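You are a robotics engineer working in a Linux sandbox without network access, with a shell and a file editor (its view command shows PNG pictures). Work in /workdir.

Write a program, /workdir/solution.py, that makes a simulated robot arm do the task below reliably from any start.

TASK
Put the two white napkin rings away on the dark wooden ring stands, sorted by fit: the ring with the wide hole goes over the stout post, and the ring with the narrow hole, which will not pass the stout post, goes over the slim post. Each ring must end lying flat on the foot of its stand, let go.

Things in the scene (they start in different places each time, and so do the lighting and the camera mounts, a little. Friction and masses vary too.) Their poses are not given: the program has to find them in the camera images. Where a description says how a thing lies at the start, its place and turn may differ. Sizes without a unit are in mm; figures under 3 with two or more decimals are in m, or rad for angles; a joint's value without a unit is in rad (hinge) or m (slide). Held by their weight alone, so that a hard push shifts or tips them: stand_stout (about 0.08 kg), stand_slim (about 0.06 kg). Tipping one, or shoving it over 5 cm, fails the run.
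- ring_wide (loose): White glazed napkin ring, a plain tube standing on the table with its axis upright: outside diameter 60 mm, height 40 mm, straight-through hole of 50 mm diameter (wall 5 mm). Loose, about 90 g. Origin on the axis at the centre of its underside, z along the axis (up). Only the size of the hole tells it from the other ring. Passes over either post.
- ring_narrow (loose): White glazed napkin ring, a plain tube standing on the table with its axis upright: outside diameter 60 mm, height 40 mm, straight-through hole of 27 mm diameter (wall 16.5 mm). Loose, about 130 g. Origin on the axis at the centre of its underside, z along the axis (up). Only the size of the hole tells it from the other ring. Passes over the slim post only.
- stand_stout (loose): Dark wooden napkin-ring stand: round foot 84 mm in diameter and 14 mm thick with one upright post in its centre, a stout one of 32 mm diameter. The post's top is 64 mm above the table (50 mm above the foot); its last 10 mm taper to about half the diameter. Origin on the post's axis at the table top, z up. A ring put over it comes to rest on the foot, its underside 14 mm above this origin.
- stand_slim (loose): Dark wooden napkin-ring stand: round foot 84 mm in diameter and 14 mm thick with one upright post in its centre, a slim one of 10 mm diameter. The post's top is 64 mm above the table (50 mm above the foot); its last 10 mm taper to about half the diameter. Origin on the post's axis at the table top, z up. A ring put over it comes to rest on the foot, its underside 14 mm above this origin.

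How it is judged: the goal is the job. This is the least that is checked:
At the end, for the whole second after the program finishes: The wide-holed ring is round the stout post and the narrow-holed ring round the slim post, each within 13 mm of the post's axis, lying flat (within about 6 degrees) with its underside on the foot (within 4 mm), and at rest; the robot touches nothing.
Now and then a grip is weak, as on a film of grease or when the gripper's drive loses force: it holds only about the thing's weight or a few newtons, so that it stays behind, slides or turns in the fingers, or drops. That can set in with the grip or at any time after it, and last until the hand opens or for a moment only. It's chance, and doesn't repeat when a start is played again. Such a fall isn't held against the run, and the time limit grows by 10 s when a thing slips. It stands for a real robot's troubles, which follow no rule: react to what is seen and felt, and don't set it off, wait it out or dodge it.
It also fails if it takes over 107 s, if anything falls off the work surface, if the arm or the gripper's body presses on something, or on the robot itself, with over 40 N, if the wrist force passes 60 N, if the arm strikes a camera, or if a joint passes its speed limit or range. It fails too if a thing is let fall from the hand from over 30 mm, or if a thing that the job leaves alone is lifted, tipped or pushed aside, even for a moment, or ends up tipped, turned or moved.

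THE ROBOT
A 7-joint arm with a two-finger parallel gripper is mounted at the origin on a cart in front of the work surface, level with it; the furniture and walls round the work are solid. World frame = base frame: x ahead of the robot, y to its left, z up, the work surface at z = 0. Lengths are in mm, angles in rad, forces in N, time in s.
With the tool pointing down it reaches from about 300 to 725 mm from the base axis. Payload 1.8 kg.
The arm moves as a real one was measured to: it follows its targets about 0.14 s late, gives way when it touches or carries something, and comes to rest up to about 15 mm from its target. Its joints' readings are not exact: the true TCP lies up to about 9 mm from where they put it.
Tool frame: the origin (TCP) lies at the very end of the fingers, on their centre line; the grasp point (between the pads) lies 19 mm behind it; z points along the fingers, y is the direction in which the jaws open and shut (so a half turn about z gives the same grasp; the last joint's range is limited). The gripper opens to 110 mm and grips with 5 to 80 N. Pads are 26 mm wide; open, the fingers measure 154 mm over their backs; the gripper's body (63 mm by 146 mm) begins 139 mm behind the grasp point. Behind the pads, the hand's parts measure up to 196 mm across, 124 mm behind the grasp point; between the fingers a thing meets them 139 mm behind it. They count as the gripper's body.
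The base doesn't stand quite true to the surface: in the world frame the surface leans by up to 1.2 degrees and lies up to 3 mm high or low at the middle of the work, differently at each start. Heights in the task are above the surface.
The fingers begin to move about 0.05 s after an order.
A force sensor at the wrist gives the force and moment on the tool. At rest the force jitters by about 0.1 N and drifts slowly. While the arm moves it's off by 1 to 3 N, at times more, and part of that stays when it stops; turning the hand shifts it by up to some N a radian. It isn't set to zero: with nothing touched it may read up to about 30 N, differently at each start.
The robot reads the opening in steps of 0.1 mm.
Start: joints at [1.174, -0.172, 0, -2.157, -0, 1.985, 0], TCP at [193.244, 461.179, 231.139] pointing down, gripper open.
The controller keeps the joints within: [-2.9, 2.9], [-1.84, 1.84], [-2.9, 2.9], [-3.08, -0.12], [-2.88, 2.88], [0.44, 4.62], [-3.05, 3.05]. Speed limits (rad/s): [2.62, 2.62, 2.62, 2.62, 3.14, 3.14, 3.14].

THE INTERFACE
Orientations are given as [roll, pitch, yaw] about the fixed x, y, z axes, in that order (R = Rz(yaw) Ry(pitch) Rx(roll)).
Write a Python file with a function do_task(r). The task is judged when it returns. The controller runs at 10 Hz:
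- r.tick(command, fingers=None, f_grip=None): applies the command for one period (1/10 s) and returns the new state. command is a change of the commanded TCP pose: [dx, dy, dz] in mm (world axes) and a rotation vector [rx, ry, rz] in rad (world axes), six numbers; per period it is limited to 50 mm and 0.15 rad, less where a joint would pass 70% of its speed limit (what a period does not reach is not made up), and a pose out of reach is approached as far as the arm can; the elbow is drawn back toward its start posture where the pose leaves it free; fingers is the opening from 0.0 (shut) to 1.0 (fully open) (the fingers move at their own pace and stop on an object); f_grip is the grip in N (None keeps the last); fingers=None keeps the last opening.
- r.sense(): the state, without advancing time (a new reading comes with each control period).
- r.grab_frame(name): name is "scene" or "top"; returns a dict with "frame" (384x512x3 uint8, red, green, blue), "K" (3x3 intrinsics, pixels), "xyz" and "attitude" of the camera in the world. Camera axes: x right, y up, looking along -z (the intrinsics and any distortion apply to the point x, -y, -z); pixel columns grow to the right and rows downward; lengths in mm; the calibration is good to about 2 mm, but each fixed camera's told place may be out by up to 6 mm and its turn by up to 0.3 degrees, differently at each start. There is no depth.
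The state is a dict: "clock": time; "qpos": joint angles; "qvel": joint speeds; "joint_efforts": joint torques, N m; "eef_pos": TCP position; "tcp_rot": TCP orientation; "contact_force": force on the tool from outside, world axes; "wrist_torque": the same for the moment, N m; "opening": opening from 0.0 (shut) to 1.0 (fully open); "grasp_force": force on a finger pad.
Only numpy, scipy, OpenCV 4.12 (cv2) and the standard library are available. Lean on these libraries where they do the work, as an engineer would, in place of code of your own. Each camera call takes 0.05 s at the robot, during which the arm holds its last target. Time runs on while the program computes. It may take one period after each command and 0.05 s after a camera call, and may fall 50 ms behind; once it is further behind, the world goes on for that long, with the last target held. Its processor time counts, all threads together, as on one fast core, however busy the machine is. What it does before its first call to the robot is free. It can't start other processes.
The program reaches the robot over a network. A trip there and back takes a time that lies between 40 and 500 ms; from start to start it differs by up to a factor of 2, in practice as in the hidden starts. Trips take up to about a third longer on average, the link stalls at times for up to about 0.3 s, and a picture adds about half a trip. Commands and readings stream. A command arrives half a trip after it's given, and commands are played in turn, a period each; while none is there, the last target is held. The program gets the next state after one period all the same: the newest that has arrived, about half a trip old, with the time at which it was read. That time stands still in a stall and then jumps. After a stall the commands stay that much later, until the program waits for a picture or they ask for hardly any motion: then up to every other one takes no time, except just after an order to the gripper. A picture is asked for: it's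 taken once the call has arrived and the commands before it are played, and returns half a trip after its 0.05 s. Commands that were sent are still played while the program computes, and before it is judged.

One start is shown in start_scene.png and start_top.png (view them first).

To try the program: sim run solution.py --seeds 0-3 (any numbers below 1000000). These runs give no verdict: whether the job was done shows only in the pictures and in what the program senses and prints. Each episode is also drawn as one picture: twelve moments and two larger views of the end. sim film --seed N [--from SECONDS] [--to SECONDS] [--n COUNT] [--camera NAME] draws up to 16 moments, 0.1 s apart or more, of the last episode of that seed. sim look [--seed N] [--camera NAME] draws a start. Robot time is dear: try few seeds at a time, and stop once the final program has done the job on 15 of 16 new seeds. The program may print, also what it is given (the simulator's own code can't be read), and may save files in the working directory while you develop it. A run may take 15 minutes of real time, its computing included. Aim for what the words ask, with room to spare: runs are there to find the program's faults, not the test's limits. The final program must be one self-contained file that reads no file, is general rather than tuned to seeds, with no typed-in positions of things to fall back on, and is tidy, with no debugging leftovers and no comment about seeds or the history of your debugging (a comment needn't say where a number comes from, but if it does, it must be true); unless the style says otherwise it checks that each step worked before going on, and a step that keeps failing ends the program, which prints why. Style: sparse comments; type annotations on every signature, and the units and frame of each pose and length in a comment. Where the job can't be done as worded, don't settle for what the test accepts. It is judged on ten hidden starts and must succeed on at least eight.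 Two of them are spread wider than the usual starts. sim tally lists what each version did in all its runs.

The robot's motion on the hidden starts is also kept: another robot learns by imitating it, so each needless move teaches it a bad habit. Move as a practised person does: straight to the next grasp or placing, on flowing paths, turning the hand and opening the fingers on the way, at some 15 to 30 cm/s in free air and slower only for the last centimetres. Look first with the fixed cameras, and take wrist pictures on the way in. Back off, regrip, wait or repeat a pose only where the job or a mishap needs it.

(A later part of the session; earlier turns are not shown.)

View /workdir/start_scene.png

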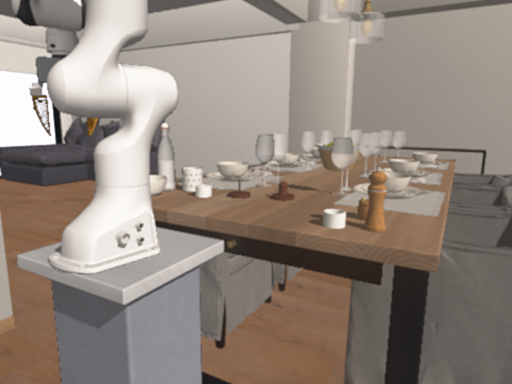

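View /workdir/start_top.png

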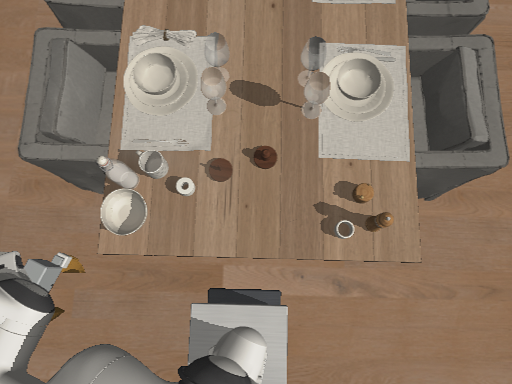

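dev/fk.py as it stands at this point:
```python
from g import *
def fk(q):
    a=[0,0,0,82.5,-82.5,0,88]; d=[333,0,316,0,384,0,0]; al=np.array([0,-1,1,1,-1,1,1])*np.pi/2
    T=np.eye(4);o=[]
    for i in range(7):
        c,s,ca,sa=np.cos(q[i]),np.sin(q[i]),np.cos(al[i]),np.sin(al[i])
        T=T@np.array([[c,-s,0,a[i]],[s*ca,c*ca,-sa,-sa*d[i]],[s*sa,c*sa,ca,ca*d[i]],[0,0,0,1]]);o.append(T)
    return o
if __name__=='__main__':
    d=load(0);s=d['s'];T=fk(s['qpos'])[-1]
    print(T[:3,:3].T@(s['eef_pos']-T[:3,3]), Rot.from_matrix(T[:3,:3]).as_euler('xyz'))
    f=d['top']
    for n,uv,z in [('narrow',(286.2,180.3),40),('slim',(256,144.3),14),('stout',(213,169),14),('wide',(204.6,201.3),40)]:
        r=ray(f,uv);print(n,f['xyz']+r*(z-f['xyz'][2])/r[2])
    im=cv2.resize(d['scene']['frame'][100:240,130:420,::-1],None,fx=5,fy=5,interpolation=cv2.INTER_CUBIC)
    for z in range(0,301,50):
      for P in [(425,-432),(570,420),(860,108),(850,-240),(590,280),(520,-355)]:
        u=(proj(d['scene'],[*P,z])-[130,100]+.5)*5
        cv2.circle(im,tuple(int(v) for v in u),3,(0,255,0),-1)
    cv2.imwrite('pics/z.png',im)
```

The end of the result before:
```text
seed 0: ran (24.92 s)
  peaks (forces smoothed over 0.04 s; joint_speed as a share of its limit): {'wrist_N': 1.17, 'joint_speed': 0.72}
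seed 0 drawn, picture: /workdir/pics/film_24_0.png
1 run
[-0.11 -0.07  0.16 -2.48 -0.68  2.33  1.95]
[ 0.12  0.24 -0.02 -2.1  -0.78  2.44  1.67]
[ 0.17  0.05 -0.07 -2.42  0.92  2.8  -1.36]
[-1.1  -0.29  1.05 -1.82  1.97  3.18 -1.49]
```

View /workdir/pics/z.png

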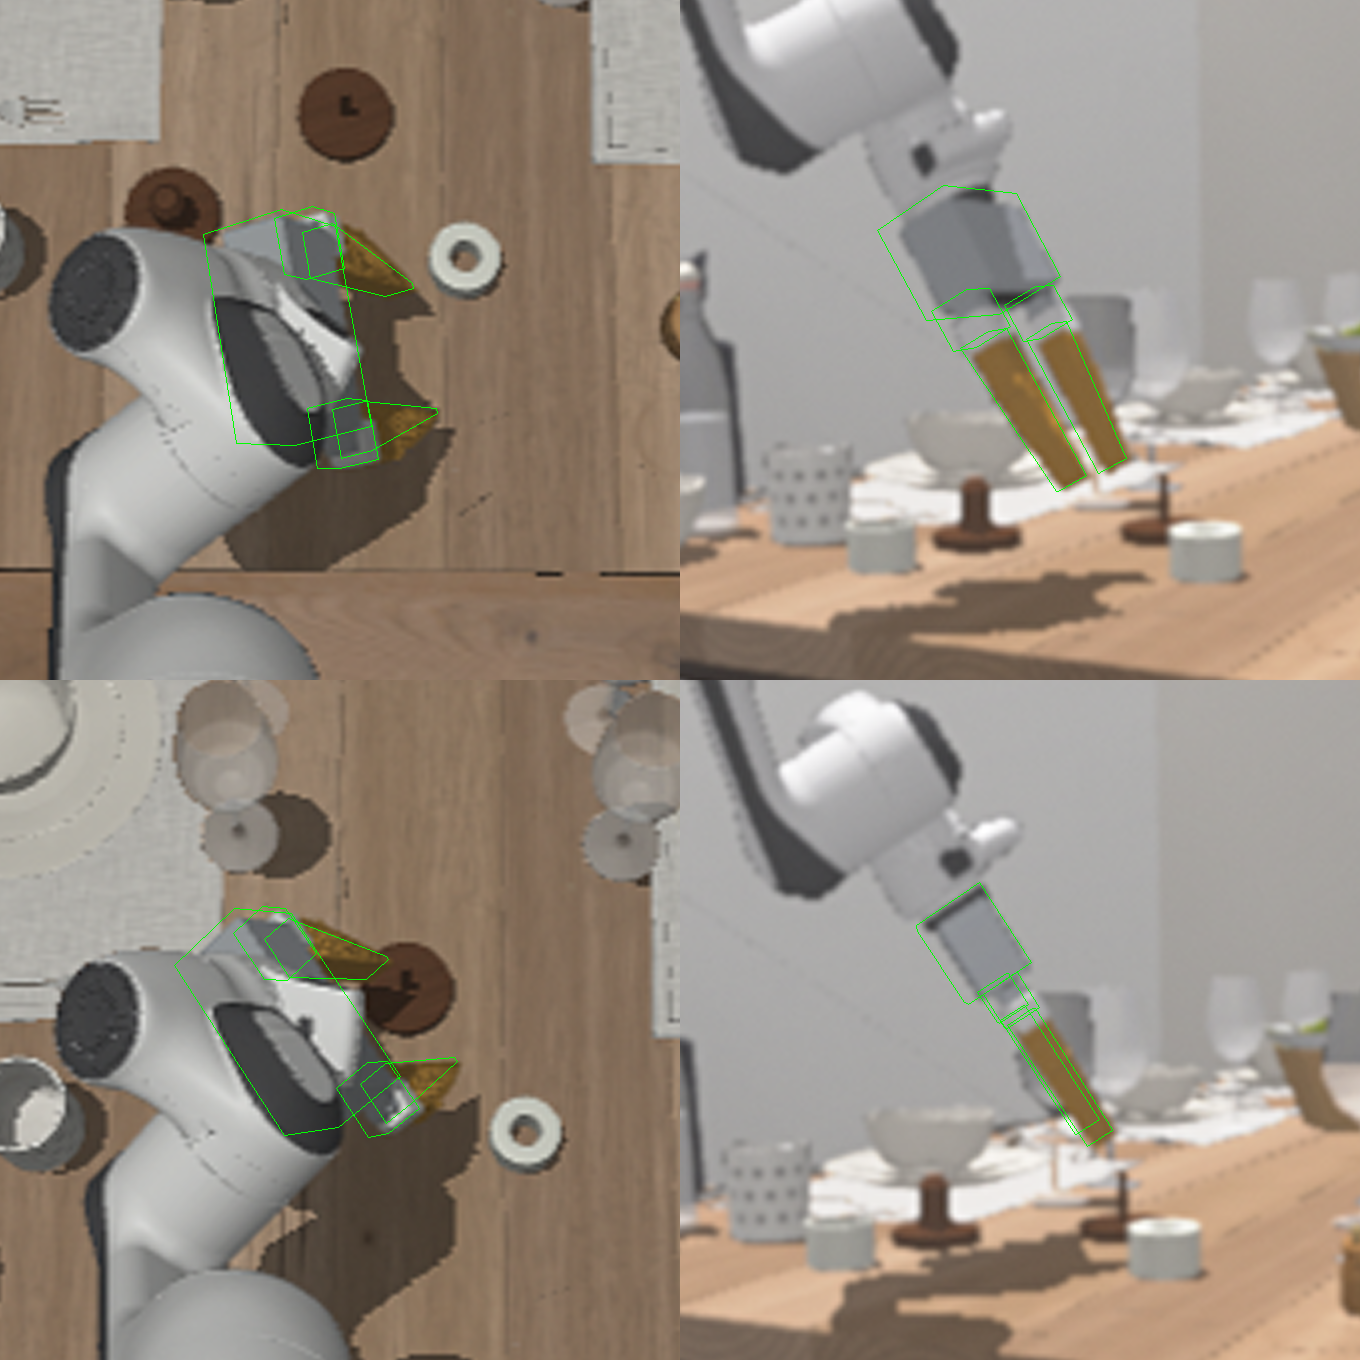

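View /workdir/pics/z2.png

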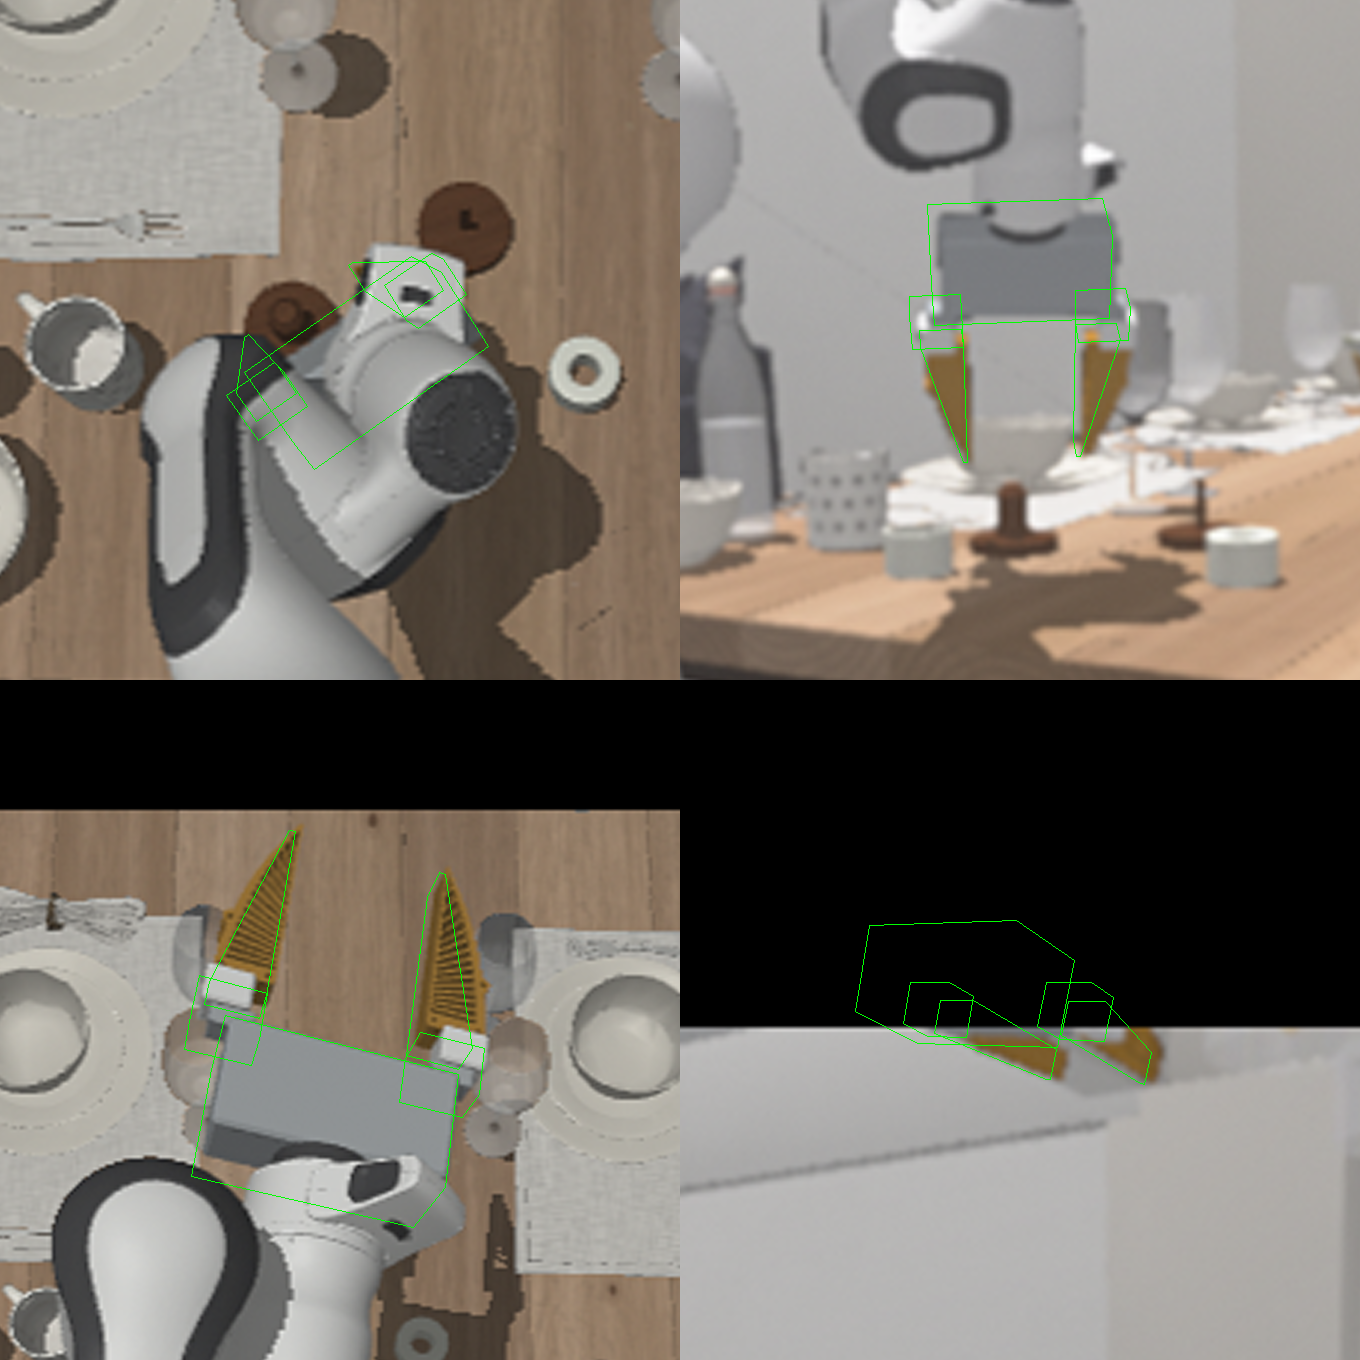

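```bash
cd /workdir; cat > dev/ns.py <<'E'
from fk import *
np.set_printoptions(precision=2,suppress=True,linewidth=200)
def jac(q):
    F=fk(q);T=F[-1];p=T[:3,3]+348.3*T[:3,2]
    J=np.array([np.r_[np.cross(f[:3,2],p-f[:3,3])/1000,f[:3,2]] for f in F]).T
    return p,T[:3,:3],J
q0=np.array([1.174,-.172,0,-2.157,0,1.985,0])
def simul(log,k,W):
    q=q0.copy();o=[]
    for p,rv,s in log:
        for it in range(3):
            pp,R,J=jac(q);e=np.r_[(p-pp)/1000,(Rot.from_rotvec(rv)*Rot.from_matrix(R).inv()).as_rotvec()]
            Ji=np.linalg.pinv(J);q=q+Ji@e+(it==0)*k*(np.eye(7)-Ji@J)@(W*(q0-q))
        o.append(q)
    return np.array(o)
if __name__=='__main__':
  for n in (1,2):
    log,pics=pickle.load(open(f'data/exp{n}.pkl','rb'))
    Q=np.array([s['qpos'] for _,_,s in log])
    for i in range(0,len(log),8):
        p,R,J=jac(Q[i]);nv=np.linalg.svd(J)[2][-1];nv*=np.sign(nv[2])
        print(i,Q[i],nv,round(nv@(q0-Q[i]),3))
    for W in (np.ones(7),np.array([0,0,1,0,0,0,0]),np.array([0,1,1,1,1,1,0]),np.array([1,1,1,1,0,0,0]),np.array([1,1,1,1,1,1,0])):
      for k in (0,.02,.05,.1,.3,.8):
        S=simul(log,k,W);N=min(len(log),165);print(n,W,k,np.abs(S[:N-4]-Q[4:N]).mean(0))
E
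python3 dev/ns.py
```

```text
0 [ 1.17 -0.17 -0.   -2.16 -0.    1.99  0.  ] [-0.72  0.    0.68 -0.    0.13  0.   -0.1 ] 0.001
8 [ 1.16 -0.18 -0.03 -2.18 -0.    1.99  0.  ] [-0.72  0.    0.68 -0.    0.13  0.   -0.1 ] 0.01
16 [ 0.85 -0.48 -0.2  -2.53 -0.16  2.17  0.11] [-0.65  0.06  0.6  -0.01  0.36  0.05 -0.28] -0.002
24 [ 0.48 -0.48 -0.34 -2.6  -0.22  2.43  0.14] [-0.6   0.09  0.58 -0.02  0.44  0.06 -0.32] -0.081
32 [ 0.38 -0.42 -0.3  -2.59 -0.21  2.5   0.14] [-0.6   0.07  0.6  -0.02  0.42  0.05 -0.31] -0.185
40 [ 0.13 -0.1  -0.35 -2.69 -0.18  3.08  0.13] [-0.58  0.02  0.65 -0.01  0.39  0.01 -0.3 ] -0.29
48 [-0.22  0.07  0.04 -2.64  0.34  3.26 -0.27] [ 0.15  0.01  0.    0.05  0.76 -0.02 -0.63] -0.177
56 [-0.24  0.07  0.05 -2.64  0.28  3.26 -0.24] [ 0.12  0.01  0.04  0.04  0.77 -0.01 -0.63] -0.168
64 [-0.32  0.25  0.11 -2.64  0.18  3.43 -0.16] [-0.36  0.02  0.49  0.02  0.59  0.01 -0.53] -0.803
72 [-0.32  0.26  0.1  -2.63  0.13  3.43 -0.13] [-0.37  0.01  0.5   0.02  0.58  0.01 -0.53] -0.752
80 [-0.32  0.26  0.08 -2.63  0.1   3.43 -0.1 ] [-0.37  0.01  0.5   0.01  0.58  0.01 -0.53] -0.711
88 [-0.3   0.26  0.06 -2.63  0.08  3.43 -0.08] [-0.37  0.01  0.5   0.01  0.58  0.   -0.53] -0.672
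96 [-0.18  0.05 -0.06 -2.62  0.05  3.22 -0.05] [-0.52 -0.    0.4  -0.01 -0.59  0.    0.47] -0.633
104 [-0.18  0.05 -0.06 -2.63  0.03  3.22 -0.03] [-0.52 -0.    0.4  -0.   -0.59  0.    0.47] -0.652
112 [-0.1   0.24  0.02 -2.32  0.    3.1  -0.01] [-0.46  0.    0.37 -0.   -0.63  0.    0.5 ] -0.585
120 [-0.09  0.29  0.03 -2.26  0.    3.09 -0.01] [-0.43  0.    0.34 -0.   -0.65  0.    0.52] -0.55
128 [-0.09  0.29  0.03 -2.18  0.    2.9  -0.01] [-0.58  0.    0.54 -0.   -0.49  0.    0.36] -0.746
136 [-0.09  0.52  0.03 -1.55  0.    2.08 -0.01] [-0.56  0.01  0.69 -0.   -0.4   0.    0.23] -0.73
1 [1. 1. 1. 1. 1. 1. 1.] 0 [0.3  0.05 0.31 0.06 0.42 0.03 0.36]
1 [1. 1. 1. 1. 1. 1. 1.] 0.02 [0.17 0.03 0.17 0.04 0.23 0.02 0.19]
1 [1. 1. 1. 1. 1. 1. 1.] 0.05 [0.11 0.03 0.12 0.03 0.16 0.01 0.14]
1 [1. 1. 1. 1. 1. 1. 1.] 0.1 [0.15 0.03 0.16 0.03 0.21 0.02 0.17]
1 [1. 1. 1. 1. 1. 1. 1.] 0.3 [0.19 0.03 0.21 0.03 0.26 0.02 0.22]
1 [1. 1. 1. 1. 1. 1. 1.] 0.8 [0.2  0.03 0.22 0.03 0.27 0.02 0.23]
1 [0 0 1 0 0 0 0] 0 [0.3  0.05 0.31 0.06 0.42 0.03 0.36]
1 [0 0 1 0 0 0 0] 0.02 [0.23 0.04 0.25 0.05 0.33 0.02 0.28]
1 [0 0 1 0 0 0 0] 0.05 [0.14 0.03 0.16 0.03 0.21 0.02 0.18]
1 [0 0 1 0 0 0 0] 0.1 [0.06 0.03 0.06 0.03 0.06 0.01 0.05]
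1 [0 0 1 0 0 0 0] 0.3 [0.06 0.03 0.06 0.02 0.09 0.02 0.08]
1 [0 0 1 0 0 0 0] 0.8 [0.09 0.03 0.09 0.02 0.11 0.02 0.09]
1 [0 1 1 1 1 1 0] 0 [0.3  0.05 0.31 0.06 0.42 0.03 0.36]
1 [0 1 1 1 1 1 0] 0.02 [0.15 0.03 0.16 0.03 0.22 0.02 0.18]
1 [0 1 1 1 1 1 0] 0.05 [0.04 0.03 0.04 0.03 0.04 0.01 0.04]
1 [0 1 1 1 1 1 0] 0.1 [0.03 0.03 0.03 0.02 0.05 0.02 0.05]
1 [0 1 1 1 1 1 0] 0.3 [0.07 0.03 0.08 0.02 0.1  0.02 0.09]
1 [0 1 1 1 1 1 0] 0.8 [0.09 0.03 0.1  0.02 0.11 0.02 0.09]
1 [1 1 1 1 0 0 0] 0 [0.3  0.05 0.31 0.06 0.42 0.03 0.36]
1 [1 1 1 1 0 0 0] 0.02 [0.33 0.06 0.35 0.06 0.46 0.04 0.4 ]
1 [1 1 1 1 0 0 0] 0.05 [0.43 0.06 0.37 0.13 0.8  0.09 0.68]
1 [1 1 1 1 0 0 0] 0.1 [0.5  0.06 0.44 0.12 0.81 0.11 0.67]
1 [1 1 1 1 0 0 0] 0.3 [0.54 0.06 0.47 0.12 0.81 0.11 0.67]
1 [1 1 1 1 0 0 0] 0.8 [0.55 0.06 0.48 0.12 0.81 0.11 0.67]
1 [1 1 1 1 1 1 0] 0 [0.3  0.05 0.31 0.06 0.42 0.03 0.36]
1 [1 1 1 1 1 1 0] 0.02 [0.23 0.04 0.24 0.05 0.33 0.02 0.28]
1 [1 1 1 1 1 1 0] 0.05 [0.17 0.04 0.17 0.04 0.24 0.02 0.2 ]
1 [1 1 1 1 1 1 0] 0.1 [0.19 0.04 0.19 0.04 0.28 0.02 0.23]
1 [1 1 1 1 1 1 0] 0.3 [0.5  0.07 0.43 0.11 0.72 0.12 0.58]
1 [1 1 1 1 1 1 0] 0.8 [0.51 0.07 0.45 0.11 0.72 0.13 0.57]
0 [ 1.17 -0.17 -0.   -2.16 -0.    1.99  0.  ] [-0.72  0.    0.68 -0.    0.13  0.   -0.1 ] 0.001
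8 [ 1.16 -0.18 -0.03 -2.17 -0.    1.99  0.  ] [-0.72  0.    0.68 -0.    0.13  0.   -0.1 ] 0.01
16 [ 0.86 -0.51 -0.19 -2.46 -0.15  2.08  0.11] [-0.67  0.06  0.59 -0.01  0.35  0.05 -0.29] -0.003
24 [ 0.49 -0.54 -0.33 -2.5  -0.21  2.26  0.13] [-0.62  0.1   0.56 -0.02  0.42  0.07 -0.32] -0.095
32 [ 0.38 -0.5  -0.26 -2.48 -0.2   2.29  0.17] [-0.63  0.08  0.58 -0.02  0.41  0.06 -0.3 ] -0.219
40 [ 0.08 -0.45  0.03 -2.57 -0.35  2.37  0.87] [-0.63 -0.01  0.61 -0.02  0.38  0.09 -0.28] -0.385
48 [-0.15 -0.26  0.23 -2.51 -0.54  2.28  1.7 ] [-0.69 -0.05  0.67 -0.02  0.21  0.09 -0.15] -0.729
56 [-0.16 -0.2   0.22 -2.47 -0.57  2.25  1.82] [-0.7  -0.04  0.68 -0.02  0.16  0.07 -0.12] -0.809
64 [-0.15 -0.11  0.2  -2.47 -0.65  2.31  1.91] [-0.71 -0.02  0.7  -0.01  0.09  0.04 -0.06] -0.919
72 [-0.11 -0.07  0.16 -2.48 -0.68  2.33  1.95] [-0.71 -0.01  0.7  -0.01  0.06  0.03 -0.04] -0.918
80 [-0.07 -0.04  0.15 -2.41 -0.71  2.34  1.89] [-0.71 -0.01  0.7  -0.    0.03  0.02 -0.02] -0.927
88 [-0.01  0.14  0.12 -2.11 -0.73  2.35  1.64] [-0.69  0.01  0.71  0.01 -0.11 -0.06  0.07] -1.077
96 [ 0.04  0.15  0.07 -2.1  -0.74  2.37  1.63] [-0.68  0.01  0.71  0.01 -0.13 -0.06  0.08] -1.02
104 [ 0.09  0.24  0.01 -2.1  -0.78  2.43  1.67] [-0.67  0.01  0.7   0.02 -0.2  -0.1   0.11] -1.037
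112 [ 0.13  0.24 -0.03 -2.1  -0.78  2.44  1.67] [-0.67  0.    0.7   0.02 -0.2  -0.1   0.12] -0.985
120 [ 0.13  0.15 -0.07 -2.26 -0.85  2.71  1.42] [-0.69 -0.    0.7   0.02 -0.16 -0.07  0.1 ] -0.896
128 [ 0.11  0.01 -0.06 -2.5   0.04  3.04 -0.03] [-0.71 -0.    0.7  -0.   -0.04  0.    0.03] -0.715
136 [ 0.21 -0.04 -0.14 -2.43  0.7   2.78 -1.12] [-0.71  0.    0.71  0.01  0.05 -0.02 -0.03] -0.64
144 [ 0.21 -0.04 -0.14 -2.42  0.71  2.75 -1.17] [-0.71  0.    0.71  0.01  0.04 -0.02 -0.03] -0.638
152 [ 0.2   0.04 -0.11 -2.42  0.89  2.79 -1.34] [-0.71 -0.    0.71 -0.01 -0.04  0.02  0.03] -0.551
160 [ 0.16  0.05 -0.07 -2.42  0.92  2.8  -1.36] [-0.7  -0.    0.71 -0.01 -0.06  0.03  0.04] -0.574
168 [ 0.14  0.03 -0.06 -2.41  0.96  2.82 -1.37] [-0.71 -0.    0.71 -0.   -0.03  0.02  0.02] -0.645
176 [ 0.12 -0.2  -0.06 -2.41  1.17  2.94 -1.37] [-0.7   0.02  0.66  0.03  0.2  -0.12 -0.12] -0.978
184 [ 0.21 -0.28 -0.09 -2.15  1.67  3.23 -1.56] [-0.74  0.01  0.63 -0.04 -0.   -0.18  0.13] -0.219
192 [-0.73 -0.2   0.74 -1.78  2.26  3.27 -1.92] [-0.3  -0.1   0.3  -0.15 -0.57 -0.09  0.68] 1.963
2 [1. 1. 1. 1. 1. 1. 1.] 0 [0.11 0.02 0.12 0.04 0.06 0.06 0.13]
2 [1. 1. 1. 1. 1. 1. 1.] 0.02 [0.35 0.03 0.36 0.04 0.08 0.07 0.14]
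2 [1. 1. 1. 1. 1. 1. 1.] 0.05 [0.45 0.03 0.46 0.04 0.09 0.08 0.14]
2 [1. 1. 1. 1. 1. 1. 1.] 0.1 [0.49 0.03 0.5  0.04 0.1  0.08 0.15]
2 [1. 1. 1. 1. 1. 1. 1.] 0.3 [0.53 0.04 0.54 0.04 0.13 0.09 0.17]
2 [1. 1. 1. 1. 1. 1. 1.] 0.8 [0.8  0.16 0.82 0.04 0.39 0.09 0.28]
2 [0 0 1 0 0 0 0] 0 [0.11 0.02 0.12 0.04 0.06 0.06 0.13]
2 [0 0 1 0 0 0 0] 0.02 [0.09 0.02 0.08 0.03 0.06 0.06 0.12]
2 [0 0 1 0 0 0 0] 0.05 [0.07 0.02 0.06 0.03 0.05 0.05 0.12]
2 [0 0 1 0 0 0 0] 0.1 [0.06 0.02 0.05 0.03 0.05 0.05 0.11]
2 [0 0 1 0 0 0 0] 0.3 [0.11 0.02 0.09 0.03 0.05 0.06 0.11]
2 [0 0 1 0 0 0 0] 0.8 [0.14 0.03 0.12 0.03 0.06 0.06 0.12]
2 [0 1 1 1 1 1 0] 0 [0.11 0.02 0.12 0.04 0.06 0.06 0.13]
2 [0 1 1 1 1 1 0] 0.02 [0.07 0.02 0.06 0.03 0.06 0.05 0.12]
2 [0 1 1 1 1 1 0] 0.05 [0.03 0.02 0.02 0.03 0.05 0.05 0.11]
2 [0 1 1 1 1 1 0] 0.1 [0.05 0.02 0.04 0.03 0.04 0.06 0.1 ]
2 [0 1 1 1 1 1 0] 0.3 [0.12 0.02 0.1  0.03 0.05 0.06 0.11]
2 [0 1 1 1 1 1 0] 0.8 [0.14 0.02 0.13 0.03 0.06 0.06 0.12]
2 [1 1 1 1 0 0 0] 0 [0.11 0.02 0.12 0.04 0.06 0.06 0.13]
2 [1 1 1 1 0 0 0] 0.02 [0.36 0.03 0.37 0.04 0.09 0.07 0.14]
2 [1 1 1 1 0 0 0] 0.05 [0.44 0.03 0.45 0.04 0.1  0.08 0.15]
2 [1 1 1 1 0 0 0] 0.1 [0.46 0.03 0.47 0.04 0.11 0.08 0.15]
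2 [1 1 1 1 0 0 0] 0.3 [0.47 0.03 0.48 0.04 0.11 0.09 0.16]
2 [1 1 1 1 0 0 0] 0.8 [0.48 0.03 0.48 0.04 0.12 0.09 0.16]
2 [1 1 1 1 1 1 0] 0 [0.11 0.02 0.12 0.04 0.06 0.06 0.13]
2 [1 1 1 1 1 1 0] 0.02 [0.35 0.03 0.36 0.04 0.08 0.07 0.14]
2 [1 1 1 1 1 1 0] 0.05 [0.43 0.03 0.44 0.04 0.1  0.08 0.15]
2 [1 1 1 1 1 1 0] 0.1 [0.45 0.03 0.46 0.04 0.1  0.08 0.15]
2 [1 1 1 1 1 1 0] 0.3 [0.46 0.03 0.47 0.04 0.11 0.08 0.15]
2 [1 1 1 1 1 1 0] 0.8 [0.47 0.03 0.48 0.04 0.11 0.08 0.16]
```

```bash
cd /workdir; cat > dev/fr.py <<'E'
from ns import *
from scipy.optimize import least_squares
import sys
rows=[]
for n in (1,2):
    log,pics=pickle.load(open(f'data/exp{n}.pkl','rb'))
    if n==2: log=log[:160]
    Q=np.array([s['qpos'] for _,_,s in log]);P=np.array([p for p,_,_ in log]);RV=Rot.from_rotvec([r for _,r,_ in log])
    S=np.zeros(7)
    for i in range(8,len(log)):
        S=np.clip(S+(Q[i]-Q[i-1])/0.003,-1,1)
        s=log[i][2]
        if np.linalg.norm(P[i-3]-P[i-6])<12:
            p,R,J=jac(Q[i]);e=np.r_[s['eef_pos']-(P[i-4]+P[i-5])/2,(Rot.from_matrix(R)*RV[i-4].inv()).as_rotvec()*300]
            rows.append((J,S.copy(),e,n,i))
def pred(x,J,S,mode):
    sc=np.array([1000]*3+[300]*3)
    if mode==0: return sc*(J@(-x[:7]*S+x[7:14]))*1e-3
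    J2=J.copy(); 
    K=np.diag([40,30,50,25,35,25,10.])+J2.T@np.diag([x[14]*100]*3+[x[15]]*3)@J2
    return sc*(J@np.linalg.solve(K,-x[:7]*S+x[7:14]))
E=np.array([r[2] for r in rows]);print(len(E),np.sqrt((E**2).mean(0)))
for mode in (0,1):
    f=lambda x:np.concatenate([pred(x,J,S,mode)-e for J,S,e,_,_ in rows]+[x[7:14]*(.5,5)[mode],(x[14:]-[7.5,15])*.1])
    o=least_squares(f,np.r_[np.ones(7),np.zeros(7),7.5,15]);print(o.x,np.sqrt((o.fun[:-9].reshape(-1,6)**2).mean(0)))
    if mode==0:
      for J,S,e,n,i in rows[::3]: print(n,i,S.round(1),e[:3],pred(o.x,J,S,mode)[:3])
E
python3 dev/fr.py
```

```text
141 [ 6.68  8.45  5.6   3.34  3.66 30.89]
[  2.34   4.52  -5.66   4.31 -23.12   4.48  55.65 -29.28   0.95  24.54 -27.08   7.35  42.92  53.01   7.5   15.  ] [ 7.13  5.33  4.82  8.33  7.17 17.62]
1 27 [-1.   1.   0.   1.  -0.5  1.   1. ] [-7.34 -0.73 -3.15] [-1.61 -0.21 -6.52]
1 30 [-1.  1.  1.  1.  1.  1.  1.] [-5.99  0.15 -1.64] [-3.04  6.82 -6.54]
1 47 [-1.  1.  1.  1.  1.  1. -1.] [-6.5   5.24 -1.41] [-9.83 -3.82 -4.13]
1 50 [-1.   1.   1.   1.  -0.2  1.  -1. ] [-5.86  6.05 -1.07] [-8.16 -0.71 -3.64]
1 53 [-1.  1.  1.  1. -1.  1.  1.] [-4.9   6.12 -0.53] [-6.9   1.81 -3.3 ]
1 56 [-1.  1.  1.  1. -1.  1.  1.] [-4.35  5.81 -0.12] [-6.79  2.14 -3.27]
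1 65 [-1.   1.   0.9  1.  -1.   1.   1. ] [-7.09  4.95  0.52] [-6.41  5.83 -1.11]
1 68 [-1.   1.  -0.6  1.  -1.   1.   1. ] [-5.24  4.87  1.97] [-7.79  0.7  -1.23]
1 71 [-1.  1. -1.  1. -1.  1.  1.] [-5.44  2.27  2.15] [-8.15 -0.46 -1.28]
1 74 [-1.  1. -1.  1. -1.  1.  1.] [-5.37  2.08  2.21] [-8.15 -0.38 -1.3 ]
1 77 [-0.4  1.  -1.   1.  -1.   1.   1. ] [-5.33  1.54  2.22] [-8.34 -1.04 -1.31]
1 80 [ 1.  1. -1.  1. -1.  1.  1.] [-5.26  1.46  2.22] [-8.81 -2.75 -1.32]
1 83 [ 1.  1. -1.  1. -1.  1.  1.] [-5.18  1.41  2.22] [-8.8  -2.62 -1.35]
1 86 [ 1.  1. -1.  1. -1.  1.  1.] [-5.12  1.38  2.22] [-8.79 -2.52 -1.36]
1 97 [ 1.  -1.  -1.   0.8 -1.  -1.   1. ] [ 4.65 -1.14 -4.25] [-7.78 -4.72 -6.47]
1 100 [ 1.  -1.  -1.  -0.5 -1.  -1.   1. ] [ 2.76 -0.26 -6.1 ] [-4.89 -5.33 -3.78]
1 103 [ 1.  -1.  -1.  -0.5 -1.  -1.   1. ] [ 2.65  0.11 -6.1 ] [-4.86 -5.25 -3.78]
1 117 [ 1.  1.  1.  1. -1. -1.  1.] [-6.59  1.85 -3.76] [-3.46  1.5  -2.09]
1 120 [ 1.  1.  1.  1. -1. -1.  1.] [-6.58  1.85 -3.76] [-3.47  1.5  -2.1 ]
1 123 [ 1.  1.  1.  1. -1. -1.  1.] [-6.59  1.84 -3.77] [-3.45  1.49 -2.08]
1 126 [ 1.  1.  1.  1. -1. -1.  1.] [-8.94  2.07 -6.23] [-3.23  1.28 -2.34]
1 129 [ 1.  1.  1.  1. -1. -1.  1.] [-16.38   2.89  -5.28] [-1.5  -0.48 -4.13]
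1 132 [ 1.  1.  1.  1. -1. -1.  1.] [-19.22   4.57   5.63] [ 0.97 -2.9  -6.37]
1 135 [ 1.   1.   0.6  1.  -1.  -1.   1. ] [-11.2    4.97   0.49] [ 2.37 -5.84 -7.53]
1 138 [ 1.   1.  -0.2  1.  -1.  -1.   1. ] [-4.08  4.54 -5.33] [ 2.46 -9.72 -7.77]
2 28 [-1.   1.   1.   1.   0.1  1.   1. ] [-6.96 -0.88 -3.71] [-0.89  4.87 -6.56]
2 31 [-1.  1.  1.  1.  1.  1.  1.] [-5.96 -0.49 -2.11] [-1.81  8.45 -7.06]
2 51 [-1.  1.  1.  1. -1. -1.  1.] [-5.56  5.92 -4.17] [ 0.88  3.99 -8.85]
2 54 [-1.  1.  1.  1. -1. -1.  1.] [-4.7   6.28 -3.5 ] [ 0.9   3.98 -8.87]
2 57 [-1.   1.  -0.4  1.  -1.  -1.   1. ] [-4.68  3.99 -2.98] [ 0.26  0.8  -8.91]
2 68 [ 1.  1. -1. -1. -1.  1.  1.] [-2.35  0.51 -0.4 ] [-0.32 -1.57 -5.77]
2 71 [ 1.  1. -1. -1. -1.  1.  1.] [-2.02  0.86 -0.14] [-0.32 -1.52 -5.77]
2 74 [ 1.  1. -1. -1. -1.  1.  1.] [-1.97  0.85 -0.11] [-0.32 -1.51 -5.76]
2 88 [ 1.  1. -1.  1. -1.  1. -1.] [-8.55  1.43 -2.46] [-3.32 -2.21 -9.67]
2 91 [ 1.  1. -1.  1. -1.  1. -1.] [-8.03  0.94 -3.3 ] [-3.34 -2.21 -9.73]
2 94 [ 1.  1. -1.  1. -1.  1. -1.] [-7.48  0.67 -2.41] [-3.37 -2.23 -9.77]
2 103 [ 1.  1. -1.  1. -1.  1.  1.] [-2.28  0.67 -2.43] [ -4.91  -1.04 -10.09]
2 106 [ 1.  1. -1.  1. -1.  1.  1.] [-1.16 -0.05 -1.23] [ -5.01  -1.08 -10.24]
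2 109 [ 1.  1. -1.  1. -1.  1.  1.] [-1.12 -0.08 -1.2 ] [ -5.02  -1.07 -10.25]
2 112 [ 1.   1.  -1.   0.8 -1.   1.   1. ] [ 0.25  0.53 -0.9 ] [-4.68 -1.03 -9.92]
2 115 [ 1.  1. -1. -1. -1.  1. -1.] [ 4.9   2.81 -5.94] [-1.11 -0.24 -6.16]
2 136 [ 1. -1. -1.  1.  1. -1. -1.] [  7.78 -24.88 -15.31] [ -3.93 -18.32 -12.44]
2 139 [ 1. -1. -1.  1.  1. -1. -1.] [  7.9  -23.27 -15.  ] [ -3.55 -18.14 -12.59]
2 142 [ 1. -1. -1.  1.  1. -1. -1.] [  7.75 -23.04 -15.09] [ -3.53 -18.13 -12.61]
2 145 [ 1.  -1.  -0.8  1.   1.  -1.  -1. ] [  7.87 -22.41 -13.9 ] [ -3.62 -17.72 -12.66]
2 154 [-1.  1.  1.  1.  1.  1. -1.] [  3.68 -17.78  -8.68] [-7.52 -8.67 -9.15]
2 157 [-1.  1.  1.  1.  1.  1. -1.] [  3.88 -17.99  -8.2 ] [-7.56 -8.7  -9.14]
[ 0.    0.03 -0.    0.01 -0.    0.01  0.    0.06 -0.06 -0.03 -0.1  -0.08  0.    0.03  0.09 -6.3 ] [ 6.56  4.17  3.01 11.77  5.46  8.49]
```

```bash
cd /workdir; sed -i 's/log=log\[:160\]/log=log[:116]\n    else: log=log[:124]/; s/^    if mode==0:$/    if 1:/' dev/fr.py; python3 dev/fr.py
```

```text
105 [5.25 3.11 2.82 2.41 2.92 3.67]
[ 2.33  3.07 -0.44  3.2   7.95  1.87 13.07 -0.31 -3.03  4.58 -6.65  4.03 -1.19 -3.64  7.5  15.  ] [3.03 1.58 2.36 1.52 1.22 1.35]
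1 27 [-1.   1.   0.   1.  -0.5  1.   1. ] [-7.34 -0.73 -3.15] [-5.21  4.27 -2.79]
1 30 [-1.  1.  1.  1.  1.  1.  1.] [-5.99  0.15 -1.64] [-4.74  2.62 -2.69]
1 47 [-1.  1.  1.  1.  1.  1. -1.] [-6.5   5.24 -1.41] [-3.33  5.68 -1.85]
1 50 [-1.   1.   1.   1.  -0.2  1.  -1. ] [-5.86  6.05 -1.07] [-3.9   4.62 -2.02]
1 53 [-1.  1.  1.  1. -1.  1.  1.] [-4.9   6.12 -0.53] [-4.26  3.89 -2.12]
1 56 [-1.  1.  1.  1. -1.  1.  1.] [-4.35  5.81 -0.12] [-4.24  3.87 -2.11]
1 65 [-1.   1.   0.9  1.  -1.   1.   1. ] [-7.09  4.95  0.52] [-4.33  3.35 -1.51]
1 68 [-1.   1.  -0.6  1.  -1.   1.   1. ] [-5.24  4.87  1.97] [-4.41  2.94 -1.52]
1 71 [-1.  1. -1.  1. -1.  1.  1.] [-5.44  2.27  2.15] [-4.38  2.84 -1.5 ]
1 74 [-1.  1. -1.  1. -1.  1.  1.] [-5.37  2.08  2.21] [-4.38  2.84 -1.51]
1 77 [-0.4  1.  -1.   1.  -1.   1.   1. ] [-5.33  1.54  2.22] [-4.58  2.01 -1.5 ]
1 80 [ 1.  1. -1.  1. -1.  1.  1.] [-5.26  1.46  2.22] [-5.04  0.18 -1.48]
1 83 [ 1.  1. -1.  1. -1.  1.  1.] [-5.18  1.41  2.22] [-5.02  0.18 -1.48]
1 86 [ 1.  1. -1.  1. -1.  1.  1.] [-5.12  1.38  2.22] [-5.01  0.18 -1.47]
1 97 [ 1.  -1.  -1.   0.8 -1.  -1.   1. ] [ 4.65 -1.14 -4.25] [-4.93  0.79 -4.48]
1 100 [ 1.  -1.  -1.  -0.5 -1.  -1.   1. ] [ 2.76 -0.26 -6.1 ] [-2.8   0.26 -2.48]
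1 103 [ 1.  -1.  -1.  -0.5 -1.  -1.   1. ] [ 2.65  0.11 -6.1 ] [-2.79  0.26 -2.47]
1 117 [ 1.  1.  1.  1. -1. -1.  1.] [-6.59  1.85 -3.76] [-3.42  1.28 -0.79]
1 120 [ 1.  1.  1.  1. -1. -1.  1.] [-6.58  1.85 -3.76] [-3.42  1.29 -0.8 ]
1 123 [ 1.  1.  1.  1. -1. -1.  1.] [-6.59  1.84 -3.77] [-3.41  1.29 -0.79]
2 29 [-1.  1.  1.  1.  1.  1.  1.] [-6.81 -0.43 -3.61] [-4.44  2.33 -2.82]
2 32 [-1.  1.  1.  1.  1.  1.  1.] [-4.73 -0.79 -0.55] [-4.41  2.25 -2.83]
2 52 [-1.  1.  1.  1. -1. -1.  1.] [-5.08  6.48 -4.07] [-4.12  4.61 -2.58]
2 55 [-1.   1.   0.8  1.  -1.  -1.   1. ] [-4.62  5.93 -3.34] [-4.12  4.59 -2.59]
2 58 [-1.   1.  -0.8  1.  -1.  -1.   1. ] [-4.79  2.8  -2.37] [-4.17  4.31 -2.59]
2 69 [ 1.  1. -1. -1. -1.  1.  1.] [-2.23  0.64 -0.21] [-2.42  1.42  0.53]
2 72 [ 1.  1. -1. -1. -1.  1.  1.] [-2.03  0.86 -0.15] [-2.41  1.44  0.53]
2 75 [ 1.  1. -1. -1. -1.  1.  1.] [-1.76  1.05 -0.06] [-2.41  1.45  0.53]
2 89 [ 1.  1. -1.  1. -1.  1. -1.] [-8.07  1.25 -3.17] [-5.43  1.42 -2.42]
2 92 [ 1.  1. -1.  1. -1.  1. -1.] [-7.89  0.79 -3.19] [-5.43  1.42 -2.44]
2 95 [ 1.  1. -1.  1. -1.  1. -1.] [-7.22  0.83 -1.01] [-5.42  1.42 -2.44]
2 104 [ 1.  1. -1.  1. -1.  1.  1.] [-2.21  0.68 -2.25] [-5.44  1.25 -2.1 ]
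2 107 [ 1.  1. -1.  1. -1.  1.  1.] [-1.17 -0.04 -1.24] [-5.43  1.23 -2.14]
2 110 [ 1.  1. -1.  1. -1.  1.  1.] [-0.96 -0.17 -1.08] [-5.44  1.23 -2.16]
2 113 [ 1.  1. -1.  0. -1.  1.  1.] [ 1.35  1.44 -1.66] [-3.8   1.36 -0.61]
[ 0.29  0.59 -0.15  0.57  0.56  0.23  0.26  0.2   0.71  0.45 -0.44  0.29 -0.18 -0.09  1.75  8.59] [2.36 1.44 1.86 1.12 1.21 1.35]
1 27 [-1.   1.   0.   1.  -0.5  1.   1. ] [-7.34 -0.73 -3.15] [-5.18  3.45 -2.63]
1 30 [-1.  1.  1.  1.  1.  1.  1.] [-5.99  0.15 -1.64] [-4.99  2.25 -2.57]
1 47 [-1.  1.  1.  1.  1.  1. -1.] [-6.5   5.24 -1.41] [-4.34  5.18 -1.18]
1 50 [-1.   1.   1.   1.  -0.2  1.  -1. ] [-5.86  6.05 -1.07] [-4.55  5.06 -1.16]
1 53 [-1.  1.  1.  1. -1.  1.  1.] [-4.9   6.12 -0.53] [-4.99  3.67 -1.1 ]
1 56 [-1.  1.  1.  1. -1.  1.  1.] [-4.35  5.81 -0.12] [-4.96  3.67 -1.1 ]
1 65 [-1.   1.   0.9  1.  -1.   1.   1. ] [-7.09  4.95  0.52] [-5.06  3.39 -0.44]
1 68 [-1.   1.  -0.6  1.  -1.   1.   1. ] [-5.24  4.87  1.97] [-5.19  2.72 -0.5 ]
1 71 [-1.  1. -1.  1. -1.  1.  1.] [-5.44  2.27  2.15] [-5.2   2.54 -0.51]
1 74 [-1.  1. -1.  1. -1.  1.  1.] [-5.37  2.08  2.21] [-5.2   2.55 -0.53]
1 77 [-0.4  1.  -1.   1.  -1.   1.   1. ] [-5.33  1.54  2.22] [-5.34  1.96 -0.53]
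1 80 [ 1.  1. -1.  1. -1.  1.  1.] [-5.26  1.46  2.22] [-5.66  0.65 -0.55]
1 83 [ 1.  1. -1.  1. -1.  1.  1.] [-5.18  1.41  2.22] [-5.64  0.65 -0.55]
1 86 [ 1.  1. -1.  1. -1.  1.  1.] [-5.12  1.38  2.22] [-5.64  0.65 -0.55]
1 97 [ 1.  -1.  -1.   0.8 -1.  -1.   1. ] [ 4.65 -1.14 -4.25] [-1.73 -0.25 -6.98]
1 100 [ 1.  -1.  -1.  -0.5 -1.  -1.   1. ] [ 2.76 -0.26 -6.1 ] [ 1.77 -1.15 -6.45]
1 103 [ 1.  -1.  -1.  -0.5 -1.  -1.   1. ] [ 2.65  0.11 -6.1 ] [ 1.77 -1.15 -6.45]
1 117 [ 1.  1.  1.  1. -1. -1.  1.] [-6.59  1.85 -3.76] [-4.69  0.99 -1.32]
1 120 [ 1.  1.  1.  1. -1. -1.  1.] [-6.58  1.85 -3.76] [-4.69  0.99 -1.33]
1 123 [ 1.  1.  1.  1. -1. -1.  1.] [-6.59  1.84 -3.77] [-4.68  0.99 -1.33]
2 29 [-1.  1.  1.  1.  1.  1.  1.] [-6.81 -0.43 -3.61] [-4.78  2.04 -3.  ]
2 32 [-1.  1.  1.  1.  1.  1.  1.] [-4.73 -0.79 -0.55] [-4.79  2.01 -2.98]
2 52 [-1.  1.  1.  1. -1. -1.  1.] [-5.08  6.48 -4.07] [-4.78  4.93 -2.5 ]
2 55 [-1.   1.   0.8  1.  -1.  -1.   1. ] [-4.62  5.93 -3.34] [-4.77  4.85 -2.5 ]
2 58 [-1.   1.  -0.8  1.  -1.  -1.   1. ] [-4.79  2.8  -2.37] [-4.71  4.2  -2.51]
2 69 [ 1.  1. -1. -1. -1.  1.  1.] [-2.23  0.64 -0.21] [-0.93  0.87  1.29]
2 72 [ 1.  1. -1. -1. -1.  1.  1.] [-2.03  0.86 -0.15] [-0.92  0.87  1.28]
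2 75 [ 1.  1. -1. -1. -1.  1.  1.] [-1.76  1.05 -0.06] [-0.92  0.86  1.28]
2 89 [ 1.  1. -1.  1. -1.  1. -1.] [-8.07  1.25 -3.17] [-6.61  1.77 -1.59]
2 92 [ 1.  1. -1.  1. -1.  1. -1.] [-7.89  0.79 -3.19] [-6.6   1.77 -1.62]
2 95 [ 1.  1. -1.  1. -1.  1. -1.] [-7.22  0.83 -1.01] [-6.59  1.77 -1.62]
2 104 [ 1.  1. -1.  1. -1.  1.  1.] [-2.21  0.68 -2.25] [-6.28  0.67 -0.53]
2 107 [ 1.  1. -1.  1. -1.  1.  1.] [-1.17 -0.04 -1.24] [-6.26  0.67 -0.57]
2 110 [ 1.  1. -1.  1. -1.  1.  1.] [-0.96 -0.17 -1.08] [-6.27  0.67 -0.58]
2 113 [ 1.  1. -1.  0. -1.  1.  1.] [ 1.35  1.44 -1.66] [-3.51  0.48  0.11]
```

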